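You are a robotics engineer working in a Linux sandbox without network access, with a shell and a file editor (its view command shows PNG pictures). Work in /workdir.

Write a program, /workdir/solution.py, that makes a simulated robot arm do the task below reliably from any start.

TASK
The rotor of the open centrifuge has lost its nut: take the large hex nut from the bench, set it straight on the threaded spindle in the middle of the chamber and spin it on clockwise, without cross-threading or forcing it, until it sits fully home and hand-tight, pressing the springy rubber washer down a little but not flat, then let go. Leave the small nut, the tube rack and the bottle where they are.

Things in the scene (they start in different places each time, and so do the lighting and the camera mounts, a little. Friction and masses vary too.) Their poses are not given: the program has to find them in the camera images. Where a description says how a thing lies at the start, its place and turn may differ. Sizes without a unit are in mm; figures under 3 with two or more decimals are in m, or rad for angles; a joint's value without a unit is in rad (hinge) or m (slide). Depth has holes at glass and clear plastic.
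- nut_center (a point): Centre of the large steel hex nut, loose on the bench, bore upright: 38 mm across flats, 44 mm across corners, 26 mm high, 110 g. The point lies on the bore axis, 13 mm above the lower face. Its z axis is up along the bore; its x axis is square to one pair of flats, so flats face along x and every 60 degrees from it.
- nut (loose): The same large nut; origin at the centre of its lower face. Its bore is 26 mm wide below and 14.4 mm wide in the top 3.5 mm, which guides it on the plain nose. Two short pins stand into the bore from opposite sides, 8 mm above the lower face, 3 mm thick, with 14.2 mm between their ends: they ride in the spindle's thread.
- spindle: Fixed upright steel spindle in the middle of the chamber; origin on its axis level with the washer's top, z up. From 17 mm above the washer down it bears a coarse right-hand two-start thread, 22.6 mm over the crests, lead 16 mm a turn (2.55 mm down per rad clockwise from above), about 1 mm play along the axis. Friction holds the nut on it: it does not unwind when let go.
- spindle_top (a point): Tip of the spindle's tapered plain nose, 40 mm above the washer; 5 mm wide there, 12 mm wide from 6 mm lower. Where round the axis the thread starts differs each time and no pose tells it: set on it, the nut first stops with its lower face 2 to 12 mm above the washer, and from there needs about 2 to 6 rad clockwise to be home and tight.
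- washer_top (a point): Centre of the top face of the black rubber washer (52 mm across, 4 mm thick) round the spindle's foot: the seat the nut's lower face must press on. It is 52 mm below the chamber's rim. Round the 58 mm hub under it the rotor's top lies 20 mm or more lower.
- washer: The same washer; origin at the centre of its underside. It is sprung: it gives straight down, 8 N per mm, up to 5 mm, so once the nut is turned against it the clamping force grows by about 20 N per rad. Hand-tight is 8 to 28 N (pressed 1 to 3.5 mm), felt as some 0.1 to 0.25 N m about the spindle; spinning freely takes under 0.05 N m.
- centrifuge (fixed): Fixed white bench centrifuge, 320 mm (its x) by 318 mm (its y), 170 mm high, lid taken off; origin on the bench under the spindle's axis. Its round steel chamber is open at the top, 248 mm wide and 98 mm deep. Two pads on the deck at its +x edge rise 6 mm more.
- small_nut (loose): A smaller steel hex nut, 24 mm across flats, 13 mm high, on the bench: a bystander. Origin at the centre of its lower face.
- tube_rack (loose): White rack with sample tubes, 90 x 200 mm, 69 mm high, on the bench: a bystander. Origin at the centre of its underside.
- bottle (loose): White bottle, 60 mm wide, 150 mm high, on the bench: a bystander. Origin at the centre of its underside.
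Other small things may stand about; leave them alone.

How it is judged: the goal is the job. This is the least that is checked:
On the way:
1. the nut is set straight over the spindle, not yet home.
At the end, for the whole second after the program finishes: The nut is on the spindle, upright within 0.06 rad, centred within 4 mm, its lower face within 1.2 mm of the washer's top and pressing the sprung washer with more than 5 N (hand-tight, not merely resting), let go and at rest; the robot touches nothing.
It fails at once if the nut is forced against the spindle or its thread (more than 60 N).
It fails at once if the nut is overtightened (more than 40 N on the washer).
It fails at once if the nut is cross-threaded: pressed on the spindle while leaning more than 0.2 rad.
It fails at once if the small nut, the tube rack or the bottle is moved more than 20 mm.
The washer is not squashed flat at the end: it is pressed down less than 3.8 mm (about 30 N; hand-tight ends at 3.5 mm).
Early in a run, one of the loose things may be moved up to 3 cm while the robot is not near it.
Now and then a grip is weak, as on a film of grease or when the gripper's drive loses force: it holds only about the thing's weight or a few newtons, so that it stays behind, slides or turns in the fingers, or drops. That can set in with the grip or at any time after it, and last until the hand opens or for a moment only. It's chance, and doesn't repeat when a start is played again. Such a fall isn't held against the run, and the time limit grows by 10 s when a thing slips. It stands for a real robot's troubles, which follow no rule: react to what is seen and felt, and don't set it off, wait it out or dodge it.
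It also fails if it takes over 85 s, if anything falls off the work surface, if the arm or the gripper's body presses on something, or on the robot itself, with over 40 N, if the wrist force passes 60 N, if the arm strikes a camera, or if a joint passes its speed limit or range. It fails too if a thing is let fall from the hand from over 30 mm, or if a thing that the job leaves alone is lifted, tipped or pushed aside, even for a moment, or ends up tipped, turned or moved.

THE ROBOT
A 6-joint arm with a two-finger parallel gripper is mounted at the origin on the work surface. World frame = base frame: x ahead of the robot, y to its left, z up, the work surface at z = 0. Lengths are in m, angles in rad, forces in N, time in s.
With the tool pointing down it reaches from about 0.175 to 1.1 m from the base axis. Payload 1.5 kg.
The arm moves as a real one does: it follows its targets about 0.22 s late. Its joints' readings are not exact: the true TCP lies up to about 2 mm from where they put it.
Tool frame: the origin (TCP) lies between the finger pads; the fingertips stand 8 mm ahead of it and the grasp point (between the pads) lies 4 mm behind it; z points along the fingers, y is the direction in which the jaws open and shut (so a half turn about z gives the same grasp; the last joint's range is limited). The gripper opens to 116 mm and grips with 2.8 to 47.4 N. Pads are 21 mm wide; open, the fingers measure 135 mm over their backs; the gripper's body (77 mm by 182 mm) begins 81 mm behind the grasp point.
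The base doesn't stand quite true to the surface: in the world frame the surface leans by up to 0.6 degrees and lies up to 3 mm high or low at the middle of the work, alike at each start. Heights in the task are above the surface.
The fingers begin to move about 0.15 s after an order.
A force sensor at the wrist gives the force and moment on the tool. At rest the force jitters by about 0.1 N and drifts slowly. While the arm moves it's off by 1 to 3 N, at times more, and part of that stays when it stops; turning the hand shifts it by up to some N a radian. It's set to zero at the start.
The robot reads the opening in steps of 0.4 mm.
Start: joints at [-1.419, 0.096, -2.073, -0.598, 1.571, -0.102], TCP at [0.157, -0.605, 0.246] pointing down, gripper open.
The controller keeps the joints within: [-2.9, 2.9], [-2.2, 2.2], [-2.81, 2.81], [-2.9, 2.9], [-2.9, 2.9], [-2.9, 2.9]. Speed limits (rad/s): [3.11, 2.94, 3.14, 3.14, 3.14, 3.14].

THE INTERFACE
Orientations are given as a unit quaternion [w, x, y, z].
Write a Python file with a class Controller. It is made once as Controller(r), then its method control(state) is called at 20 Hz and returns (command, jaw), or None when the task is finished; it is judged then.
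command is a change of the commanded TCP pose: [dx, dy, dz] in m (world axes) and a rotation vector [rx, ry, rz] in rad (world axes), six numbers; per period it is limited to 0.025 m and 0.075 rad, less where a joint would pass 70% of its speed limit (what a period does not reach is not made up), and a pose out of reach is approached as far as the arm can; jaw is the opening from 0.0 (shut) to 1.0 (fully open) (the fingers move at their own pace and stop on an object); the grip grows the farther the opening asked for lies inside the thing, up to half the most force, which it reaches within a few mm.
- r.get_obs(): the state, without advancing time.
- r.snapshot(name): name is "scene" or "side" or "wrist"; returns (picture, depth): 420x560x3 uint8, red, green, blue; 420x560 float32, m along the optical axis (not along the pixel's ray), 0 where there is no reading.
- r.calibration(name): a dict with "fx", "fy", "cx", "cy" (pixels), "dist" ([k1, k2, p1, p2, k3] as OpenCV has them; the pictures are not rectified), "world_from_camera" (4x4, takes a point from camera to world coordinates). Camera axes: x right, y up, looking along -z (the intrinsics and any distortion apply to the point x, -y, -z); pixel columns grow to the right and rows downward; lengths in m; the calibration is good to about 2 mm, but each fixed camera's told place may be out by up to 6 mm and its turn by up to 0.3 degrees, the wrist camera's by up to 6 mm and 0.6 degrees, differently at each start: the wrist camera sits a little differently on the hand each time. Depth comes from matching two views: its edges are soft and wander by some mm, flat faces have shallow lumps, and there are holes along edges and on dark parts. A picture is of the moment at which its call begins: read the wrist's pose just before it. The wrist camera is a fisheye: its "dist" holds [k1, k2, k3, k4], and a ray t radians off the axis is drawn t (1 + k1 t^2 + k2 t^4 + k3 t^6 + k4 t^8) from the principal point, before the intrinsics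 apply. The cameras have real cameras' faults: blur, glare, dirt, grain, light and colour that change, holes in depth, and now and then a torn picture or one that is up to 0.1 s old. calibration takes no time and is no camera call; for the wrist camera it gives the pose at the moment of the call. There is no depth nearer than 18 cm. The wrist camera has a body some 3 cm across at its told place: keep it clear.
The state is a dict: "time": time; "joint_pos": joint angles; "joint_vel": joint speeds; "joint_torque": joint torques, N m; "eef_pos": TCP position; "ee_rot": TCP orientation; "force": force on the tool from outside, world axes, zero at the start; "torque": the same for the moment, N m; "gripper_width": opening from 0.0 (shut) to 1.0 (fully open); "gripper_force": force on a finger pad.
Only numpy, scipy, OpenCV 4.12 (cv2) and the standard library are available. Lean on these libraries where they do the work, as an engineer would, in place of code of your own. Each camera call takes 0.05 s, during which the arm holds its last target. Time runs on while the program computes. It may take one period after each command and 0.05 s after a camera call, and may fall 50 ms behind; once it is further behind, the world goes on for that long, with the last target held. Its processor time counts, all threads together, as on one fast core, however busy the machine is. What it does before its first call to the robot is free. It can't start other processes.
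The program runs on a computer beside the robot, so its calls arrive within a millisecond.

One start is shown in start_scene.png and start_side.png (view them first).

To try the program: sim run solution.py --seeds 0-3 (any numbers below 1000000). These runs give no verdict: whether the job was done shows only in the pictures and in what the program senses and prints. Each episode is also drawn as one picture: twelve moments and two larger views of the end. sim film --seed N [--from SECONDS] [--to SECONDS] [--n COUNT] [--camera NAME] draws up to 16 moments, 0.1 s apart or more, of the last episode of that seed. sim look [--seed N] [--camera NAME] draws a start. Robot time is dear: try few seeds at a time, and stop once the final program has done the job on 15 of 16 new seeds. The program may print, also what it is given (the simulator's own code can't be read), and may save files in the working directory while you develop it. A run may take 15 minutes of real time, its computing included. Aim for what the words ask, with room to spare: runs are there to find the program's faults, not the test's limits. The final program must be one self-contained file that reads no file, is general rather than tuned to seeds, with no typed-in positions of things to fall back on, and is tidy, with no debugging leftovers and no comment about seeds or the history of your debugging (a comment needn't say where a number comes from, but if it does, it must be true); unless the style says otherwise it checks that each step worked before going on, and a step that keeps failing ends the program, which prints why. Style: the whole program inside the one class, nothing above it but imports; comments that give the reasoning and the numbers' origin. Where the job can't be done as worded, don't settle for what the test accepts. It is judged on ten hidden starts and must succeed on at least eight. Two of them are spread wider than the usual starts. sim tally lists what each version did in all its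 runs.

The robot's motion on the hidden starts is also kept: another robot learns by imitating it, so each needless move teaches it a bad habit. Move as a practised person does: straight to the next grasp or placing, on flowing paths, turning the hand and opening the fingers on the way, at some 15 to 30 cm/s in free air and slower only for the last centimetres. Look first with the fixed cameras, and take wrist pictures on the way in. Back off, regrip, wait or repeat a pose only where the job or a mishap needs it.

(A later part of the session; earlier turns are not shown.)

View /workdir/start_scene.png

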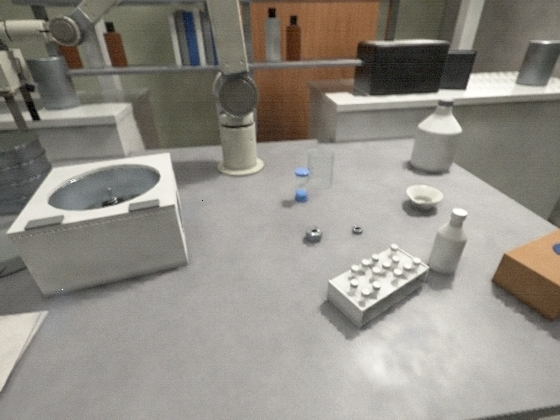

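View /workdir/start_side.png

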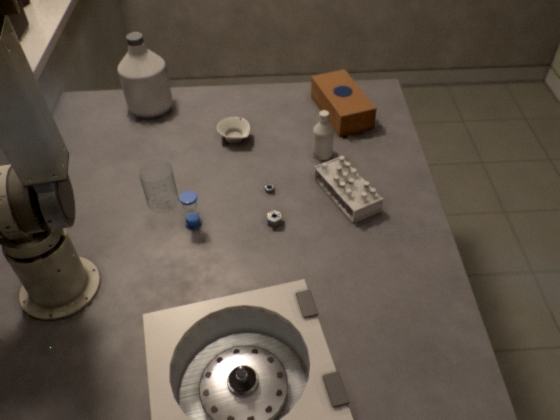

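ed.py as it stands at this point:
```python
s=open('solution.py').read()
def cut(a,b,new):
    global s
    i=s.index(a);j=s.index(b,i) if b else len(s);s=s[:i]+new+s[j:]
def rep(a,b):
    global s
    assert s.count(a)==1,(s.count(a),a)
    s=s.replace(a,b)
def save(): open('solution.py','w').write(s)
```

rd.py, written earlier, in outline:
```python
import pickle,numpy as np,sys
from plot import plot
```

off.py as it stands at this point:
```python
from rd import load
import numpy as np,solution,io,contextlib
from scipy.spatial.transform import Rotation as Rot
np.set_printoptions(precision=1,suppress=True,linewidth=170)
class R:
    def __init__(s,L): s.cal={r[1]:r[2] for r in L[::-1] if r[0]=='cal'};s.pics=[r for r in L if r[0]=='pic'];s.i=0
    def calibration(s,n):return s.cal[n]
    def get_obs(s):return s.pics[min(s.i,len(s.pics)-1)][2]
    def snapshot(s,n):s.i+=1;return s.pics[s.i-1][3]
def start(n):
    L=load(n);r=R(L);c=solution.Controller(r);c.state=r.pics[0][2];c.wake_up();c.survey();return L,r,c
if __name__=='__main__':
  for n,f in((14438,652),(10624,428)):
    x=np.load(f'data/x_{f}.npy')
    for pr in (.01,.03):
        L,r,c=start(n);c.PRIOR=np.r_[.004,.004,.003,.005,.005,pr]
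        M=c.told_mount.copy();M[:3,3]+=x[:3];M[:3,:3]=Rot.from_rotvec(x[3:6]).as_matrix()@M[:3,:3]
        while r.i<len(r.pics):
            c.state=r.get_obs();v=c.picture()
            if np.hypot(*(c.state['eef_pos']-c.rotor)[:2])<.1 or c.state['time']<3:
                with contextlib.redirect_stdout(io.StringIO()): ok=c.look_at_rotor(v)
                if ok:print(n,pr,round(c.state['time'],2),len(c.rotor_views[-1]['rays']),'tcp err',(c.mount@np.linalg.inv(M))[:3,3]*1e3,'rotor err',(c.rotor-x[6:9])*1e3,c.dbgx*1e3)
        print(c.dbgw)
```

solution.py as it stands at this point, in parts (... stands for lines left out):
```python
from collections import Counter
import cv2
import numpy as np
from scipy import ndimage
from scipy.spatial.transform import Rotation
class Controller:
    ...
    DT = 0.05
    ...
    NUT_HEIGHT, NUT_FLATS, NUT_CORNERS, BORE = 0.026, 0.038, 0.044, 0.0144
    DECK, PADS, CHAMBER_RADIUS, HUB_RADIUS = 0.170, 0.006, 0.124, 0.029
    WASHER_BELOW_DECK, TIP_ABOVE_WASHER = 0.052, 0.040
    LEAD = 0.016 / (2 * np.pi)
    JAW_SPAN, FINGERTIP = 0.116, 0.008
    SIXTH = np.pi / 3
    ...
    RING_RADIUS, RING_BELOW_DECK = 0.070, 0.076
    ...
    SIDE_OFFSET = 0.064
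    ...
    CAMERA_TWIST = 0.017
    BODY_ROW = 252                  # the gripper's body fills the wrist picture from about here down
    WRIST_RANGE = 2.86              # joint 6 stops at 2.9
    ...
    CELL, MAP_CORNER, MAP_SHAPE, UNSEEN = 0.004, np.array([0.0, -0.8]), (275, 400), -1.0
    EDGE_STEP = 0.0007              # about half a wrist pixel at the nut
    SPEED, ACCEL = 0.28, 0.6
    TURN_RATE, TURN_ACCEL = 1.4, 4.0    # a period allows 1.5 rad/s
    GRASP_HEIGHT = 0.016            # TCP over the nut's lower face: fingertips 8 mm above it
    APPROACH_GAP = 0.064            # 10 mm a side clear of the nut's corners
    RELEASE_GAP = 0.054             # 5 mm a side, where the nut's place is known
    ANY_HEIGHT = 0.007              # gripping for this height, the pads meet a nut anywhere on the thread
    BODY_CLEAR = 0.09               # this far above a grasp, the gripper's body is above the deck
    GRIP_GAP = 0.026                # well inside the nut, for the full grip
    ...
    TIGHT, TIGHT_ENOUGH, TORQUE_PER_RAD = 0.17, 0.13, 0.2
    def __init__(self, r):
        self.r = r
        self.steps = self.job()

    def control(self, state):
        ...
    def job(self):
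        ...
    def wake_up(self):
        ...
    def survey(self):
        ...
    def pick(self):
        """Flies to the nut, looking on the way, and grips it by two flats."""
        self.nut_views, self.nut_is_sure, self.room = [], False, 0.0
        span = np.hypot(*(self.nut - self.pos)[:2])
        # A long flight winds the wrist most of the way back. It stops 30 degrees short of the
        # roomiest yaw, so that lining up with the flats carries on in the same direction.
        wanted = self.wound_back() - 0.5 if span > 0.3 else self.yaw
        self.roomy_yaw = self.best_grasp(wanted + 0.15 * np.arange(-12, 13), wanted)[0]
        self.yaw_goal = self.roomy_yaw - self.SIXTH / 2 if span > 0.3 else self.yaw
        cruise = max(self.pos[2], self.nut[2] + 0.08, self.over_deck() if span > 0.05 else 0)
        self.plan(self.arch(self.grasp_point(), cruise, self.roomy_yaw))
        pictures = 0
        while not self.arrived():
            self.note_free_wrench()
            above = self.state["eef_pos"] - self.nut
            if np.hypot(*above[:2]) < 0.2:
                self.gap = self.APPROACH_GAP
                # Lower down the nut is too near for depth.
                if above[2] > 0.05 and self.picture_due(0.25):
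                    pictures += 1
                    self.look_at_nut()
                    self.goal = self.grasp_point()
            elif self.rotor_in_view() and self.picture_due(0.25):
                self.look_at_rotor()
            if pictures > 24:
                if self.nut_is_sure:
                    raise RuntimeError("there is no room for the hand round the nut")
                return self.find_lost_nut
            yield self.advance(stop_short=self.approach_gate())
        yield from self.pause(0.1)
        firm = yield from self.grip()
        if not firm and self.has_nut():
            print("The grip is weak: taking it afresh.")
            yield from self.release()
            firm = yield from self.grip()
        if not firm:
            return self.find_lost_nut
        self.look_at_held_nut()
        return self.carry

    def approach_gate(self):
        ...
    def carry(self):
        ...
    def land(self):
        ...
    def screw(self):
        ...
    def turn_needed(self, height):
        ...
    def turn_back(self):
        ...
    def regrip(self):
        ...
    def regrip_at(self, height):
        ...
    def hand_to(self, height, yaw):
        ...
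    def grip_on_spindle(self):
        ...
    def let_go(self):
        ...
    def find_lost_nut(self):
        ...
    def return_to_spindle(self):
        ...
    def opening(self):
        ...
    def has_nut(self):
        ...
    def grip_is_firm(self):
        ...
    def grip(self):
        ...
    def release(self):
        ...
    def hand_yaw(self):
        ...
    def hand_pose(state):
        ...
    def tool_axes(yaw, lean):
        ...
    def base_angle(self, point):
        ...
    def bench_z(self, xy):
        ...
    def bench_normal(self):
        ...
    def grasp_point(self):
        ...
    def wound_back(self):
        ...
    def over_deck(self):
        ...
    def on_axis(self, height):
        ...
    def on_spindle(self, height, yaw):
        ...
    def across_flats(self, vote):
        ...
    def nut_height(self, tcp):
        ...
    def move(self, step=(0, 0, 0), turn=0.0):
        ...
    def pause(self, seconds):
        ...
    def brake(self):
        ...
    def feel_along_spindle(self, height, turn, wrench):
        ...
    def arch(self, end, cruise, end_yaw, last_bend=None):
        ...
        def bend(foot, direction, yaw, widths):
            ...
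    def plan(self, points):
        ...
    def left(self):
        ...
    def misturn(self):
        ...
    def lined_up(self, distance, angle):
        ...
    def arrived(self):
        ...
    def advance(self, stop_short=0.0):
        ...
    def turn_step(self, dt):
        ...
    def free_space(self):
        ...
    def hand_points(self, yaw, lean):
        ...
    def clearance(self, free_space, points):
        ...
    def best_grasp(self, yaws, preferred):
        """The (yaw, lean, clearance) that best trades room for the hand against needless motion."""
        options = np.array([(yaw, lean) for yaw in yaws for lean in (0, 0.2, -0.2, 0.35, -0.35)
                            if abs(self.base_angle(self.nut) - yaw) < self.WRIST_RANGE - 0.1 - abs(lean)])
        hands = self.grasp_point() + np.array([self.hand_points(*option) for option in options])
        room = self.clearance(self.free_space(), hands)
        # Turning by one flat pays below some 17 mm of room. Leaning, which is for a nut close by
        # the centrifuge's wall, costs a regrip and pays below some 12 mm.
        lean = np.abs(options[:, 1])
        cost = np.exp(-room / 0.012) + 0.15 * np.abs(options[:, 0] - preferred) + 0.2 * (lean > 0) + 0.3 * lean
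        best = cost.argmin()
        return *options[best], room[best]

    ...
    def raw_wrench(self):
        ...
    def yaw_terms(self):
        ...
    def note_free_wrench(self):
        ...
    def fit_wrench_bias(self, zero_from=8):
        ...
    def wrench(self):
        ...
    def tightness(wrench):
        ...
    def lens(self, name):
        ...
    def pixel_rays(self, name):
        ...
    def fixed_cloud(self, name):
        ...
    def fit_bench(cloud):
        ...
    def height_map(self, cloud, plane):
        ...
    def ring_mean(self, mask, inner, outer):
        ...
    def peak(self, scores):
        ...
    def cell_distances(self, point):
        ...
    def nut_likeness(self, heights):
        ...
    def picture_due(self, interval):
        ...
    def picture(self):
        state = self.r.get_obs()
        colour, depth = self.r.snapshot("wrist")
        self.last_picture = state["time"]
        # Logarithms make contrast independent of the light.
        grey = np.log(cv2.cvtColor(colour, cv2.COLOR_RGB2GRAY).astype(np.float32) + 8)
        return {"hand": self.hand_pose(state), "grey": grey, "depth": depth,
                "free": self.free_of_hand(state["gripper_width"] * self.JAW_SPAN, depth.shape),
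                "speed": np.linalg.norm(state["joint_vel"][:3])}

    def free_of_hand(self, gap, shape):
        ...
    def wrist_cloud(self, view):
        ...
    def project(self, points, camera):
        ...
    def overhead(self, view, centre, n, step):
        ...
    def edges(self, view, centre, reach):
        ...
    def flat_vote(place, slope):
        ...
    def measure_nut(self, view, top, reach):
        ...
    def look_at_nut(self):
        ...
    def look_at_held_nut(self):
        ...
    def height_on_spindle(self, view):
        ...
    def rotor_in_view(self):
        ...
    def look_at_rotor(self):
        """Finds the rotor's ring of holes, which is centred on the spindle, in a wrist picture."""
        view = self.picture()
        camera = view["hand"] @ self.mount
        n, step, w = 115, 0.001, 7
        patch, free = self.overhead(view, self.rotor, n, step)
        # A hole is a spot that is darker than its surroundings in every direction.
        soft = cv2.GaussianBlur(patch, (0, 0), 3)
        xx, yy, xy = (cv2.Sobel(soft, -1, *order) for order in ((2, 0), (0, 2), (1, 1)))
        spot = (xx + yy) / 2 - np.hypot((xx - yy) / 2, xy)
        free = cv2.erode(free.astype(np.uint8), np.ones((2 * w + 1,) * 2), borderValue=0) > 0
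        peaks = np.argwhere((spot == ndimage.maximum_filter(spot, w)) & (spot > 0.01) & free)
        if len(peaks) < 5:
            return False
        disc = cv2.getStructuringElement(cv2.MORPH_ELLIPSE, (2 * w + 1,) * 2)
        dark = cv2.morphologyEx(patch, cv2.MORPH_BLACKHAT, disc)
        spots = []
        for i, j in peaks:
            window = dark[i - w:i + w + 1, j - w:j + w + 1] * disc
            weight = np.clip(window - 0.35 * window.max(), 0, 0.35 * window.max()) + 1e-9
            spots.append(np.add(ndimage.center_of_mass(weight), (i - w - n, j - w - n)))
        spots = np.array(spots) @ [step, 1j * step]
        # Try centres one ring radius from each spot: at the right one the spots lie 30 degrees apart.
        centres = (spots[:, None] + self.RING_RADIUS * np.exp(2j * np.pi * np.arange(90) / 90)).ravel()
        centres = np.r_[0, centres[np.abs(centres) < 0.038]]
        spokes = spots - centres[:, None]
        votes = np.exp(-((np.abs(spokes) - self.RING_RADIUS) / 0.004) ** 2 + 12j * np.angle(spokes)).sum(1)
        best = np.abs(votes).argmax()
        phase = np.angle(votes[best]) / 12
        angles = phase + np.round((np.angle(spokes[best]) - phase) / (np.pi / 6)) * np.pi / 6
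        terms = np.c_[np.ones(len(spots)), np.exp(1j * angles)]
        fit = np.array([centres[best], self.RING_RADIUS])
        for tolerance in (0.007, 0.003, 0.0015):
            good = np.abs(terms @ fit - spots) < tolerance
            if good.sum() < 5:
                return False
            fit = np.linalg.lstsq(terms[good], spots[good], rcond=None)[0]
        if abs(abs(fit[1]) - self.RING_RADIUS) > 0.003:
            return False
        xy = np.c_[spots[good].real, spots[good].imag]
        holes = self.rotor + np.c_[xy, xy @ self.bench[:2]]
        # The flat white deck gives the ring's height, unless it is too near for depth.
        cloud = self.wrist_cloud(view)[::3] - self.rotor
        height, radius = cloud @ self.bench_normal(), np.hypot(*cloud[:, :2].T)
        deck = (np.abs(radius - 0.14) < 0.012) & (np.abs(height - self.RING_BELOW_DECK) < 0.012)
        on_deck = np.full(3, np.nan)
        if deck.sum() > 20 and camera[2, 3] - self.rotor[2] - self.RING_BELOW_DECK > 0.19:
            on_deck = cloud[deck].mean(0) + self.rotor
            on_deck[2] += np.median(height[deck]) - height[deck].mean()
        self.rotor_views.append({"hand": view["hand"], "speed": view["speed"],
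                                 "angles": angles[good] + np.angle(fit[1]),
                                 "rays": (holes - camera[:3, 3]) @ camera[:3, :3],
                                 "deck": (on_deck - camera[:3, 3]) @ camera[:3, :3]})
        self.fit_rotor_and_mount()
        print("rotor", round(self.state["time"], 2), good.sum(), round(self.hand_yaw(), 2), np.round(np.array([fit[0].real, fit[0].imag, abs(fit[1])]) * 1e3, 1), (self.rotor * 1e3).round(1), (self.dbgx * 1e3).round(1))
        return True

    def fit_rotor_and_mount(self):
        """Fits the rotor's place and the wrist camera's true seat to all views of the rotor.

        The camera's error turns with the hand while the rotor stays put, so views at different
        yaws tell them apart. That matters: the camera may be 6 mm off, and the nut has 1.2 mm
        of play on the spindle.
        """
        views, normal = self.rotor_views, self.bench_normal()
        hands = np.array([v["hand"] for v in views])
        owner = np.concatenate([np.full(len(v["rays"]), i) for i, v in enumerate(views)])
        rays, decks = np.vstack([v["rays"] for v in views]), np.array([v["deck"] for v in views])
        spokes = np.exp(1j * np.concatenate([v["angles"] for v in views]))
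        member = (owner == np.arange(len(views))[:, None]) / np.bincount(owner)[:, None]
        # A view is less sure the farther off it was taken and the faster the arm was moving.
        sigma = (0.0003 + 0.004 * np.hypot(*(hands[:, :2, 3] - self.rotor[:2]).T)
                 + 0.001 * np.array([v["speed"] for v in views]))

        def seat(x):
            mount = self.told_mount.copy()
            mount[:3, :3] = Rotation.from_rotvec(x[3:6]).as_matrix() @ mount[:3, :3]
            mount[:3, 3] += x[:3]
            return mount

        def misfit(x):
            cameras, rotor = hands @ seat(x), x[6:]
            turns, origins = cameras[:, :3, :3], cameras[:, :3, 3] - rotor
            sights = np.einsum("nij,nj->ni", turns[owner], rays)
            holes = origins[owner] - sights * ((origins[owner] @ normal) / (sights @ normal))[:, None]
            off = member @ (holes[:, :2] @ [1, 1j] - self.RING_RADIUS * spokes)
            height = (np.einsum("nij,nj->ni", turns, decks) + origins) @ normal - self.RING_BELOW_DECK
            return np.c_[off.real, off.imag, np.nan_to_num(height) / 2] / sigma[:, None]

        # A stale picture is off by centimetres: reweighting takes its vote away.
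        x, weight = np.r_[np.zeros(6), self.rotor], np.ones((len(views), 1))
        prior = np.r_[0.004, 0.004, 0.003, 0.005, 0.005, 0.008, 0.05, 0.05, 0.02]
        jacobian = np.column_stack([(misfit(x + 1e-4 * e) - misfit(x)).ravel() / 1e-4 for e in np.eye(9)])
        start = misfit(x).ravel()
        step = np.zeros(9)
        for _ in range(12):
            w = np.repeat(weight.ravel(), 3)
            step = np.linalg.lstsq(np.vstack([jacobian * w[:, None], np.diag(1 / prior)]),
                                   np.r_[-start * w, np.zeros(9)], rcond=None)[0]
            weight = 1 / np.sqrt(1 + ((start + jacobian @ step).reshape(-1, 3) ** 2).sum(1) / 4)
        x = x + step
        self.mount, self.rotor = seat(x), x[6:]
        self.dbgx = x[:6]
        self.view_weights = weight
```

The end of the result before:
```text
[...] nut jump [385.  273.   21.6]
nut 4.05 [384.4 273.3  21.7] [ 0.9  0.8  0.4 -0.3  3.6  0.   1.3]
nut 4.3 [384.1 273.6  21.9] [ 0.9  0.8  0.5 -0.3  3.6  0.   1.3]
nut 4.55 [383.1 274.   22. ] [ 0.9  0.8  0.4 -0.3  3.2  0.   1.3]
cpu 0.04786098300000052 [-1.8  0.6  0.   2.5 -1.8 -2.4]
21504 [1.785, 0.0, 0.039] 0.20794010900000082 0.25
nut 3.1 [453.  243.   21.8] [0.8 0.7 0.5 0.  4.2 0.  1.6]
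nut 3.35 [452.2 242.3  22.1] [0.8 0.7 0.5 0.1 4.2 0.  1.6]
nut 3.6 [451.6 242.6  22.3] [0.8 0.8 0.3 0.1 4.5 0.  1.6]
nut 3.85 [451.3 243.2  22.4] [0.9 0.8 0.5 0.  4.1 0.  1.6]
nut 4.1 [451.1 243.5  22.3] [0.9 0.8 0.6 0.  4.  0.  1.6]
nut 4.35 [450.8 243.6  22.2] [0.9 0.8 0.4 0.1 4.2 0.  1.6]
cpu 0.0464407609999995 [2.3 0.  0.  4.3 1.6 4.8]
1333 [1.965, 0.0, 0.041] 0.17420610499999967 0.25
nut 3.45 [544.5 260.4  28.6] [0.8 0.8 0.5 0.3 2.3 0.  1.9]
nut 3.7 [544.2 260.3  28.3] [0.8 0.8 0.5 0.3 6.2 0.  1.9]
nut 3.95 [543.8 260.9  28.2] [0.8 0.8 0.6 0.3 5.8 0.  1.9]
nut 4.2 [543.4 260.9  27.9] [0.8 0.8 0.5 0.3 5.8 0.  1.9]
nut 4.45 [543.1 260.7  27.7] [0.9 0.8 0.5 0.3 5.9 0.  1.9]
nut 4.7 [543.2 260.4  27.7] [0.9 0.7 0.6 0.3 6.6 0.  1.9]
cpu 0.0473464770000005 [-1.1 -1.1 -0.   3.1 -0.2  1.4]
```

```bash
cd /workdir; python3 - <<'E'
from ed import *
rep("        self.r = r\n","        cv2.setNumThreads(1)            # processor time counts for all threads together\n        self.r = r\n")
save()
E
cat solution.py dev_tail.py > dev.py
sed 's/for lean in (0, 0.2, -0.2, 0.35, -0.35)/for lean in (0.35,)/' dev.py > l1.py;  sed 's/for lean in (0, 0.2, -0.2, 0.35, -0.35)/for lean in (-0.2,)/' dev.py > l2.py
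(sim run dev.py --seeds 15; sim run l1.py --seeds 18; sim run l2.py --seeds 19) > out.txt 2>&1; cat out.txt
```

```text
seed 15: ran (18.35 s)
  peaks (forces smoothed over 0.04 s; joint_speed as a share of its limit): {'wrist_N': 12.38, 'joint_speed': 0.61}
  printed:
    log logs/9591.pkl
    rotor 1.35 8 -0.13 [ 4.4 10.4 70.7] [ 489.4 -103.1   91.7] [-0.   0.   0.1 -0.1 -0.   0. ]
    rotor 1.6 10 0.09 [-6.7 26.4 69.4] [482.4 -77.3  91.7] [-0.5  0.3 -0.   0.2 -0.3 -0.4]
    rotor 1.85 12 0.23 [  4.5 -26.1  69.7] [ 487.3 -104.    92.5] [-0.1  0.6  0.  -0.7 -0.2 -1.4]
    rotor 2.1 12 0.28 [-0.4 -0.6 69.6] [ 487.4 -104.7   92.3] [ 0.1  0.9  0.  -1.2 -0.2 -1.4]
    rotor 2.35 12 0.29 [ 3.5  7.8 69.8] [ 487.7 -103.4   91.7] [-0.2  0.7 -0.  -0.8  0.1 -1.5]
    rotor 2.6 12 0.29 [ 0.7  7.1 69.7] [487.7 -97.   89.3] [-1.4  0.3 -0.1  0.9  0.2 -4.1]
    nut: no blob 0.12345679
    nut 3.1 [469.1 124.3  26.4] [0.88 0.71 0.35 0.46 2.32 0.35 0.98]
    nut 3.35 [469.3 123.9  27.1] [0.86 0.75 0.47 0.44 3.44 0.35 0.97]
    nut 3.6 [469.2 123.4  27.3] [0.88 0.78 0.56 0.45 3.21 0.35 0.97]
    nut jump [488.4 138.6  27.3]
    nut jump [487.1 138.1  16.9]
    nut jump [488.5 138.2  27.5]
    nut 4.6 [488.7 138.1  27.4] [0.89 0.77 0.6  0.44 2.4  0.   0.97]
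    nut 4.85 [488.5 138.1  27.4] [0.88 0.78 0.64 0.43 2.42 0.   0.96]
    nut 5.1 [488.1 137.8  27.5] [0.86 0.8  0.63 0.43 2.42 0.   0.96]
    nut 5.35 [487.8 137.5  27.4] [0.9  0.79 0.65 0.43 2.42 0.   0.96]
    nut 5.6 [487.8 137.8  27.2] [0.85 0.76 0.59 0.43 2.42 0.   0.95]
    held 6.45 True 0.68 [   0.5   -4.6   14.6 1000. ] 0.03779448370970522
    rotor 8.45 6 2.33 [ -2.2 -20.7  71.2] [ 489.2 -109.8   91.7] [-0.5  6.9  0.  -1.8  0.9  1.1]
    rotor 8.65 8 2.47 [ 0.5  0.  70.4] [ 489.2 -109.6   92.1] [-0.4  6.7 -0.  -1.5  1.1  0.7]
    rotor 9.2 9 2.53 [ 0.1  0.7 70.2] [ 488.9 -109.4   92.3] [-0.6  6.1 -0.  -2.   1.8  0.6]
    rotor 9.5 9 2.54 [ 0.   0.1 70.3] [ 488.9 -109.3   92.3] [-0.6  6.  -0.  -2.1  1.9  0.6]
    landed 10.85 0.0102 0.0077 [-0.88  4.89  5.51  1.    0.2  -0.01] 0
    screwed 15.75 [ 5.454 -0.011  0.289  0.18  -1.582]
    final height -0.0013356245011853646
    The nut is home and hand-tight.
seed 15 drawn, picture: /workdir/pics/film_33_15.png
1 run
seed 18: ran (18.72 s, 0.07 s of it while the program computed)
  peaks (forces smoothed over 0.04 s; joint_speed as a share of its limit): {'wrist_N': 15.33, 'joint_speed': 0.44}
  printed:
    log logs/3224.pkl
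    rotor 1.07 5 -0.57 [ 0.6 -0.7 70.7] [ 536.3 -189.8   91.5] [-0.  -0.   0.1 -0.1  0.  -0. ]
    rotor 1.32 6 -0.27 [ 0.3  1.  69. ] [ 535.7 -189.7   92.1] [-0.2  0.1  0.   0.2 -0.3 -0.1]
    rotor 1.57 12 0.02 [-0.3  0.4 69.6] [ 535.2 -189.6   92.1] [-0.4  0.3  0.   0.2 -0.4 -0.4]
    rotor 1.82 12 0.3 [ 0.1 -0.7 69.9] [ 535.4 -189.9   92.3] [-0.1  0.2  0.   0.2 -0.3 -0.2]
    rotor 2.07 12 0.57 [ 0.5 -1.4 69.9] [ 536.1 -190.4   92.5] [ 0.5  0.3  0.   0.5 -0.1  0.3]
    rotor 2.32 12 0.85 [ 0.5 -2.  70. ] [ 537.  -191.    92.7] [1.3 0.7 0.  0.9 0.1 0.8]
    rotor 2.57 12 1.1 [ 0.2 -1.8 70. ] [ 537.7 -191.5   92.8] [1.7 1.4 0.  1.3 0.5 1.3]
    rotor 2.82 7 1.28 [-0.1 -0.9 69.7] [ 538.1 -191.9   92.8] [1.9 1.7 0.  1.4 0.6 1.6]
    nut 3.47 [434.  334.   28.8] [ 0.84  0.73  0.34 -0.49  8.31  0.35  2.12]
    nut 3.72 [433.5 334.2  29.1] [ 0.83  0.74  0.5  -0.52  8.31  0.35  2.11]
    nut 3.97 [433.4 335.5  29.4] [ 0.86  0.77  0.39 -0.5   8.31  0.35  2.11]
    nut 4.22 [433.2 336.8  29.5] [ 0.85  0.77  0.52 -0.47  8.31  0.35  2.13]
    nut 4.47 [432.8 337.4  29.7] [ 0.89  0.71  0.48 -0.48  8.31  0.35  2.13]
    nut 4.72 [432.8 337.7  29.6] [ 0.89  0.7   0.47 -0.48  8.31  0.35  2.13]
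    held 5.57 True 0.62 [   5.5    1.9   16.4 1000. ] 0.03779448370970522
    rotor 8.27 7 2.11 [ 1.7  4.3 70. ] [ 537.7 -188.3   92.1] [ 2.8 -0.3  0.6  1.8  0.9 -4.6]
    rotor 8.47 9 2.11 [ 0.4  0.4 69.8] [ 537.8 -188.    92.1] [ 2.9 -0.5  0.6  1.8  1.  -5.2]
    rotor 9.02 9 2.11 [ 0.4  0.4 69.9] [ 537.8 -187.7   92.2] [ 3.  -0.7  0.6  1.6  1.4 -5.8]
    rotor 9.32 9 2.11 [ 0.1  0.3 69.8] [ 537.8 -187.6   92.2] [ 2.9 -0.8  0.6  1.4  1.6 -5.9]
    landed 11.6667 0.005 0.0023 [-0.84  0.51  3.8  -0.14 -0.02 -0.03] 3
    Taking a fresh grip on the spindle at 11.7 s.
    screwed 16.1167 [ 1.443 -0.029  3.809  0.139  1.803]
    final height -0.00231693946311759
    The nut is home and hand-tight.
seed 18 drawn, picture: /workdir/pics/film_34_18.png
1 run
seed 19: ran (20.25 s)
  peaks (forces smoothed over 0.04 s; joint_speed as a share of its limit): {'wrist_N': 14.23, 'joint_speed': 0.44}
  printed:
    log logs/12775.pkl
    rotor 1.2 6 -0.29 [-2.1  0.2 69.3] [ 568.  -125.4   88.9] [ 0.   0.  -0.1  0.   0.   0. ]
    rotor 1.45 8 0.01 [-1.2  1.3 70. ] [ 566.7 -124.9   88.8] [-0.3  0.4 -0.  -0.1 -0.2 -0.6]
    rotor 1.7 12 0.3 [-1.9  0.2 70.3] [ 565.1 -125.7   89. ] [-0.6  1.   0.  -0.7 -0.3 -1.6]
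    rotor 1.95 12 0.57 [-1.6 -0.6 70.4] [ 564.4 -126.7   89.1] [-0.6  1.6  0.  -1.3 -0.5 -2.2]
    rotor 2.2 12 0.85 [-1.3 -1.6 70.4] [ 564.4 -127.9   89.3] [-0.2  2.4  0.  -1.5 -0.8 -2.3]
    rotor 2.45 12 1.12 [ 3.8 30.6 70.2] [ 564.  -127.4   89.2] [-0.5  1.9  0.  -1.7 -0.9 -2.5]
    rotor 2.7 12 1.33 [-2.1 -3.6 70.2] [ 564.2 -129.3   89.6] [-0.2  3.8  0.  -1.1 -1.  -2.4]
    rotor 2.95 6 1.46 [-1.5 -1.4 69.6] [ 564.3 -130.1   89.6] [-0.2  4.5  0.  -1.1 -1.3 -2.4]
    nut 3.9 [526.8 445.3  25.7] [ 0.84  0.72  0.38  0.21  2.57 -0.2   1.78]
    nut 4.15 [526.  445.5  25.5] [ 0.8   0.73  0.4   0.21  2.57 -0.2   1.78]
    nut jump [528.7 465.9  17.3]
    nut jump [524.6 445.5  25.2]
    nut 4.9 [524.5 445.4  25.2] [ 0.85  0.77  0.47  0.22  2.71 -0.2   1.79]
    nut 5.15 [524.5 445.4  25.2] [ 0.83  0.73  0.42  0.22  2.71 -0.2   1.79]
    nut 5.4 [524.6 445.4  25.3] [ 0.86  0.75  0.5   0.22  2.71 -0.2   1.79]
    held 6.3 True 0.78 [  -4.2    1.6   19.9 1000. ] 0.03779448370970522
    rotor 9.35 7 2.23 [-0.2  2.4 69.8] [ 563.5 -128.5   90. ] [ 0.1  3.5 -0.4 -0.8 -1.7 -5.2]
    rotor 9.55 7 2.22 [ 0.2  0.2 69.8] [ 563.7 -128.4   89.7] [ 0.2  3.6 -0.5 -0.8 -2.  -5.5]
    rotor 9.95 7 2.22 [ 0.1  0.  70. ] [ 563.7 -128.4   89.7] [ 0.3  3.5 -0.5 -0.9 -2.  -5.6]
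    rotor 10.25 7 2.22 [ 0.3  0.  69.9] [ 563.7 -128.3   89.6] [ 0.4  3.4 -0.5 -1.1 -2.3 -5.6]
    landed 11.7 0.0095 0.007 [-1.96  0.88  4.43  0.32  0.5   0.05] 0
    Taking a fresh grip on the spindle at 11.8 s.
    Taking a fresh grip on the spindle at 14.2 s.
    screwed 17.65 [ 1.443 -0.004  3.777  0.163  5.441]
    final height -0.002688149722869848
    The nut is home and hand-tight.
seed 19 drawn, picture: /workdir/pics/film_35_19.png
1 run
```

```bash
cd /workdir; cat > v8.py <<'E'
from rd import *
import glob,cv2,solution
im=np.full((700,1500,3),255,np.uint8);k=0
for f in sorted(glob.glob('logs/*.pkl')):
    n=f[5:-4];S=[r for r in load(n) if r[0]=='step'];ph=[s[2]['ph'][1:2] for s in S]
    if ['let_go'] not in ph:continue
    j=ph.index(['let_go']);i=j-1
    while ph[i]==['screw']:i-=1
    S=S[i+1:j];w=np.array([s[2]['w'] for s in S]);y=np.array([s[1]['joint_pos'][0]-s[1]['joint_pos'][5] for s in S]);a=y-y[-1]
    T=np.array([solution.Controller.tightness(x) for x in w]);m=(a<1.9)
    x0,y0=(k%6)*250,(k//6)*175;k+=1
    for v in (0,.1,.2):cv2.line(im,(x0,y0+160-int(v*700)),(x0+240,y0+160-int(v*700)),(220,)*3)
    for v in (0,.5,1,1.5):cv2.line(im,(x0+240-int(v*120),y0),(x0+240-int(v*120),y0+170),(220,)*3)
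    cv2.polylines(im,[np.c_[x0+240-a[m]*120,y0+160-T[m]*700].astype(np.int32)],False,(0,0,200));cv2.polylines(im,[np.c_[x0+240-a[m]*120,y0+160-w[m,2]*7].astype(np.int32)],False,(200,0,0));cv2.putText(im,n,(x0+5,y0+15),0,.45,(0,0,0))
cv2.imwrite('a.png',im)
E
python3 v8.py
python3 - <<'E'
from ed import *
rep('''"speed": view["speed"],''','''"speed": view["speed"], "heading": view["heading"],''')
rep('''                "speed": np.linalg.norm(state["joint_vel"][:3])}''','''                "speed": np.linalg.norm(state["joint_vel"][:3]), "heading": self.velocity}''')
cut("            weight = 1 / np.sqrt(1 + ((start","        x = x + step",'''            left = (start + jacobian @ step).reshape(-1, 3)
            tolerance = np.where((left * headings).sum(1) > 0, self.TA, self.TB)
            weight = 1 / np.sqrt(1 + (left ** 2).sum(1) / tolerance ** 2)
''')
rep("        step = np.zeros(9)\n","        headings = np.array([v[\"heading\"] for v in views])\n")
rep("    DT = 0.05\n","    DT = 0.05\n    TA, TB = 2, 2\n")
save()
E
cat > v9.py <<'E'
from off import *
import glob
tab={}
for f in sorted(glob.glob('logs/*.pkl')):
    n=f[5:-4];row=[]
    for ta,tb in((2,2),(1.2,4),(1,8)):
        L,r,c=start(n);c.TA,c.TB=ta,tb;S=[x for x in L if x[0]=='step'];tt=np.array([s[1]['time'] for s in S]);m0=None
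        while r.i<len(r.pics):
            c.state=r.get_obs();t=c.state['time'];k=np.searchsorted(tt,t+1e-3)-1;ph=S[k][2]['ph'][1:2];c.velocity=S[k-1][2]['pos']-S[k-2][2]['pos']
            if r.pics[r.i][1]!='wrist' or ph in(['let_go'],['screw'],['regrip'],['regrip_at'],['find_lost_nut'],[]) : r.i+=1;continue
            d=np.hypot(*(c.state['eef_pos']-c.rotor)[:2])
            if c.has_nut() and m0 is None:m0=c.mount.copy()
            if (m0 is None and np.hypot(*(c.state['eef_pos']-c.nut)[:2])>.2) or d<.07:
                with contextlib.redirect_stdout(io.StringIO()): c.look_at_rotor()
            else:r.i+=1
        if m0 is None: break
        row.append((m0@np.linalg.inv(c.mount))[:2,3]*1e3);tab.setdefault(ta,[]).append(row[-1]);row.append(c.dbgx[:2]*1e3)
    print(n,*row)
for k,v in tab.items():print(k,np.mean(v,0),np.sqrt(np.mean(np.square(v),0))*10)
E
python3 v9.py
```

View /workdir/a.png

```text
10141 [0.7 0.3] [-3.   0.3] [0.6 0.3] [-3.   0.3] [0.6 0.3] [-3.   0.3]
10624 [-1.   1.5] [ 3.2 -0.7] [-1.1  1.5] [ 3.2 -0.7] [-1.1  1.5] [ 3.2 -0.7]
12775 [-0.4  0.9] [0.4 3.4] [-0.4  1. ] [0.6 3.4] [-0.4  1. ] [0.6 3.3]
1333 [-0.1  1.2] [-0.9 -2.5] [-0.1  1.2] [-0.9 -2.5] [-0.1  1.2] [-0.9 -2.5]
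14438 [ 1.3 -0.8] [2.5 4.6] [ 1.2 -0.9] [2.4 4.4] [ 1. -1.] [2.4 4.3]
14929 [1.  1.5] [3.1 0.2] [1.  1.5] [3.1 0. ] [1.  1.5] [3.1 0. ]
15028 [0.6 1.2] [ 0.7 -1. ] [0.6 1.1] [ 0.8 -1. ] [0.6 1.1] [ 0.8 -0.9]
21504 [-1.2  1.5] [ 3.4 -1.7] [-1.3  1.5] [ 3.6 -1.7] [-1.4  1.4] [ 3.7 -1.7]
27951 [0.4 1.2] [-0.9 -1.5] [0.4 1.2] [-0.9 -1.6] [0.4 1.2] [-0.9 -1.6]
29370 [-0.2  0.3] [0.7 1.8] [-0.2  0.3] [0.7 1.8] [-0.3  0.3] [0.7 1.8]
30013 [1.2 0. ] [-1.1  1.1] [1.2 0. ] [-1.1  1.1] [1.2 0. ] [-1.1  1. ]
31837 [-0.9 -1.7] [3.7 4.9] [-0.9 -1.7] [3.7 4.8] [-1.  -1.7] [3.7 4.8]
32233 [-0.5  0.6] [2.6 1.3] [-0.5  0.6] [2.6 1.2] [-0.6  0.6] [2.6 1.2]
3224 [-1.  2.] [ 2.9 -0.8] [-1.  2.] [ 2.9 -0.8] [-1.  2.] [ 2.9 -0.8]
6089 [0. 0.] [2.5 0.3] [-0.  0.] [2.3 0.9] [0. 0.] [2.3 1. ]
94472 [1.1 0.7] [0.1 1. ] [1.1 0.7] [0.1 0.9] [1.  0.7] [0.1 0.9]
9591 [-1.2 -6. ] [-0.6  6. ] [ 0.1 -4.6] [-0.4  5.3] [ 0.1 -4.5] [-0.3  5.2]
96406 [ 1.9 -0. ] [0.4 2.2] [1.9 0. ] [0.4 2.1] [1.8 0. ] [0.5 2. ]
97441 [2.3 1.9] [-4.1 -1.6] [2.1 2. ] [-4.1 -1.5] [2. 2.] [-4.1 -1.6]
97798 [0.9 1.5] [-1.7  0.4] [0.9 1.5] [-1.6  0.4] [0.8 1.5] [-1.6  0.4]
2 [0.2 0.4] [10.6 17.7]
1.2 [0.3 0.5] [ 9.9 15.5]
1 [0.2 0.5] [ 9.8 15.4]
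```

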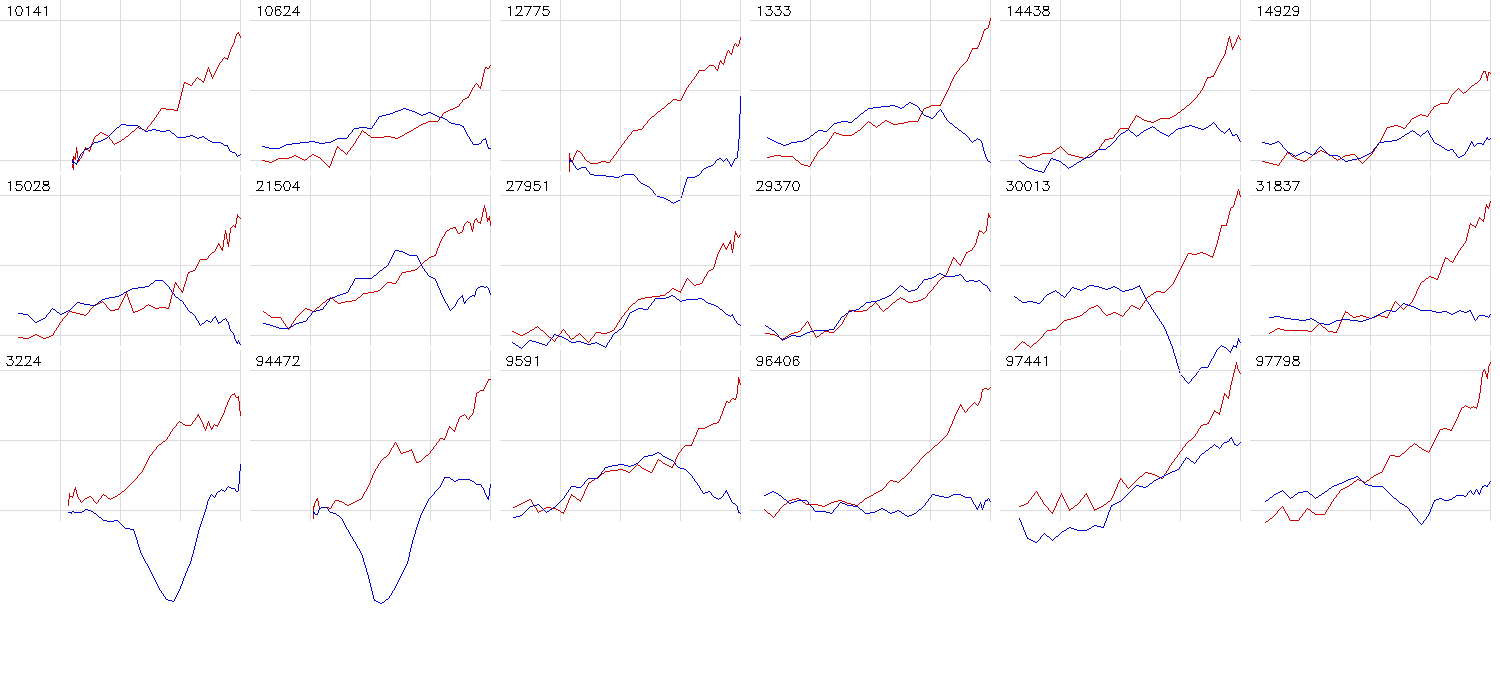

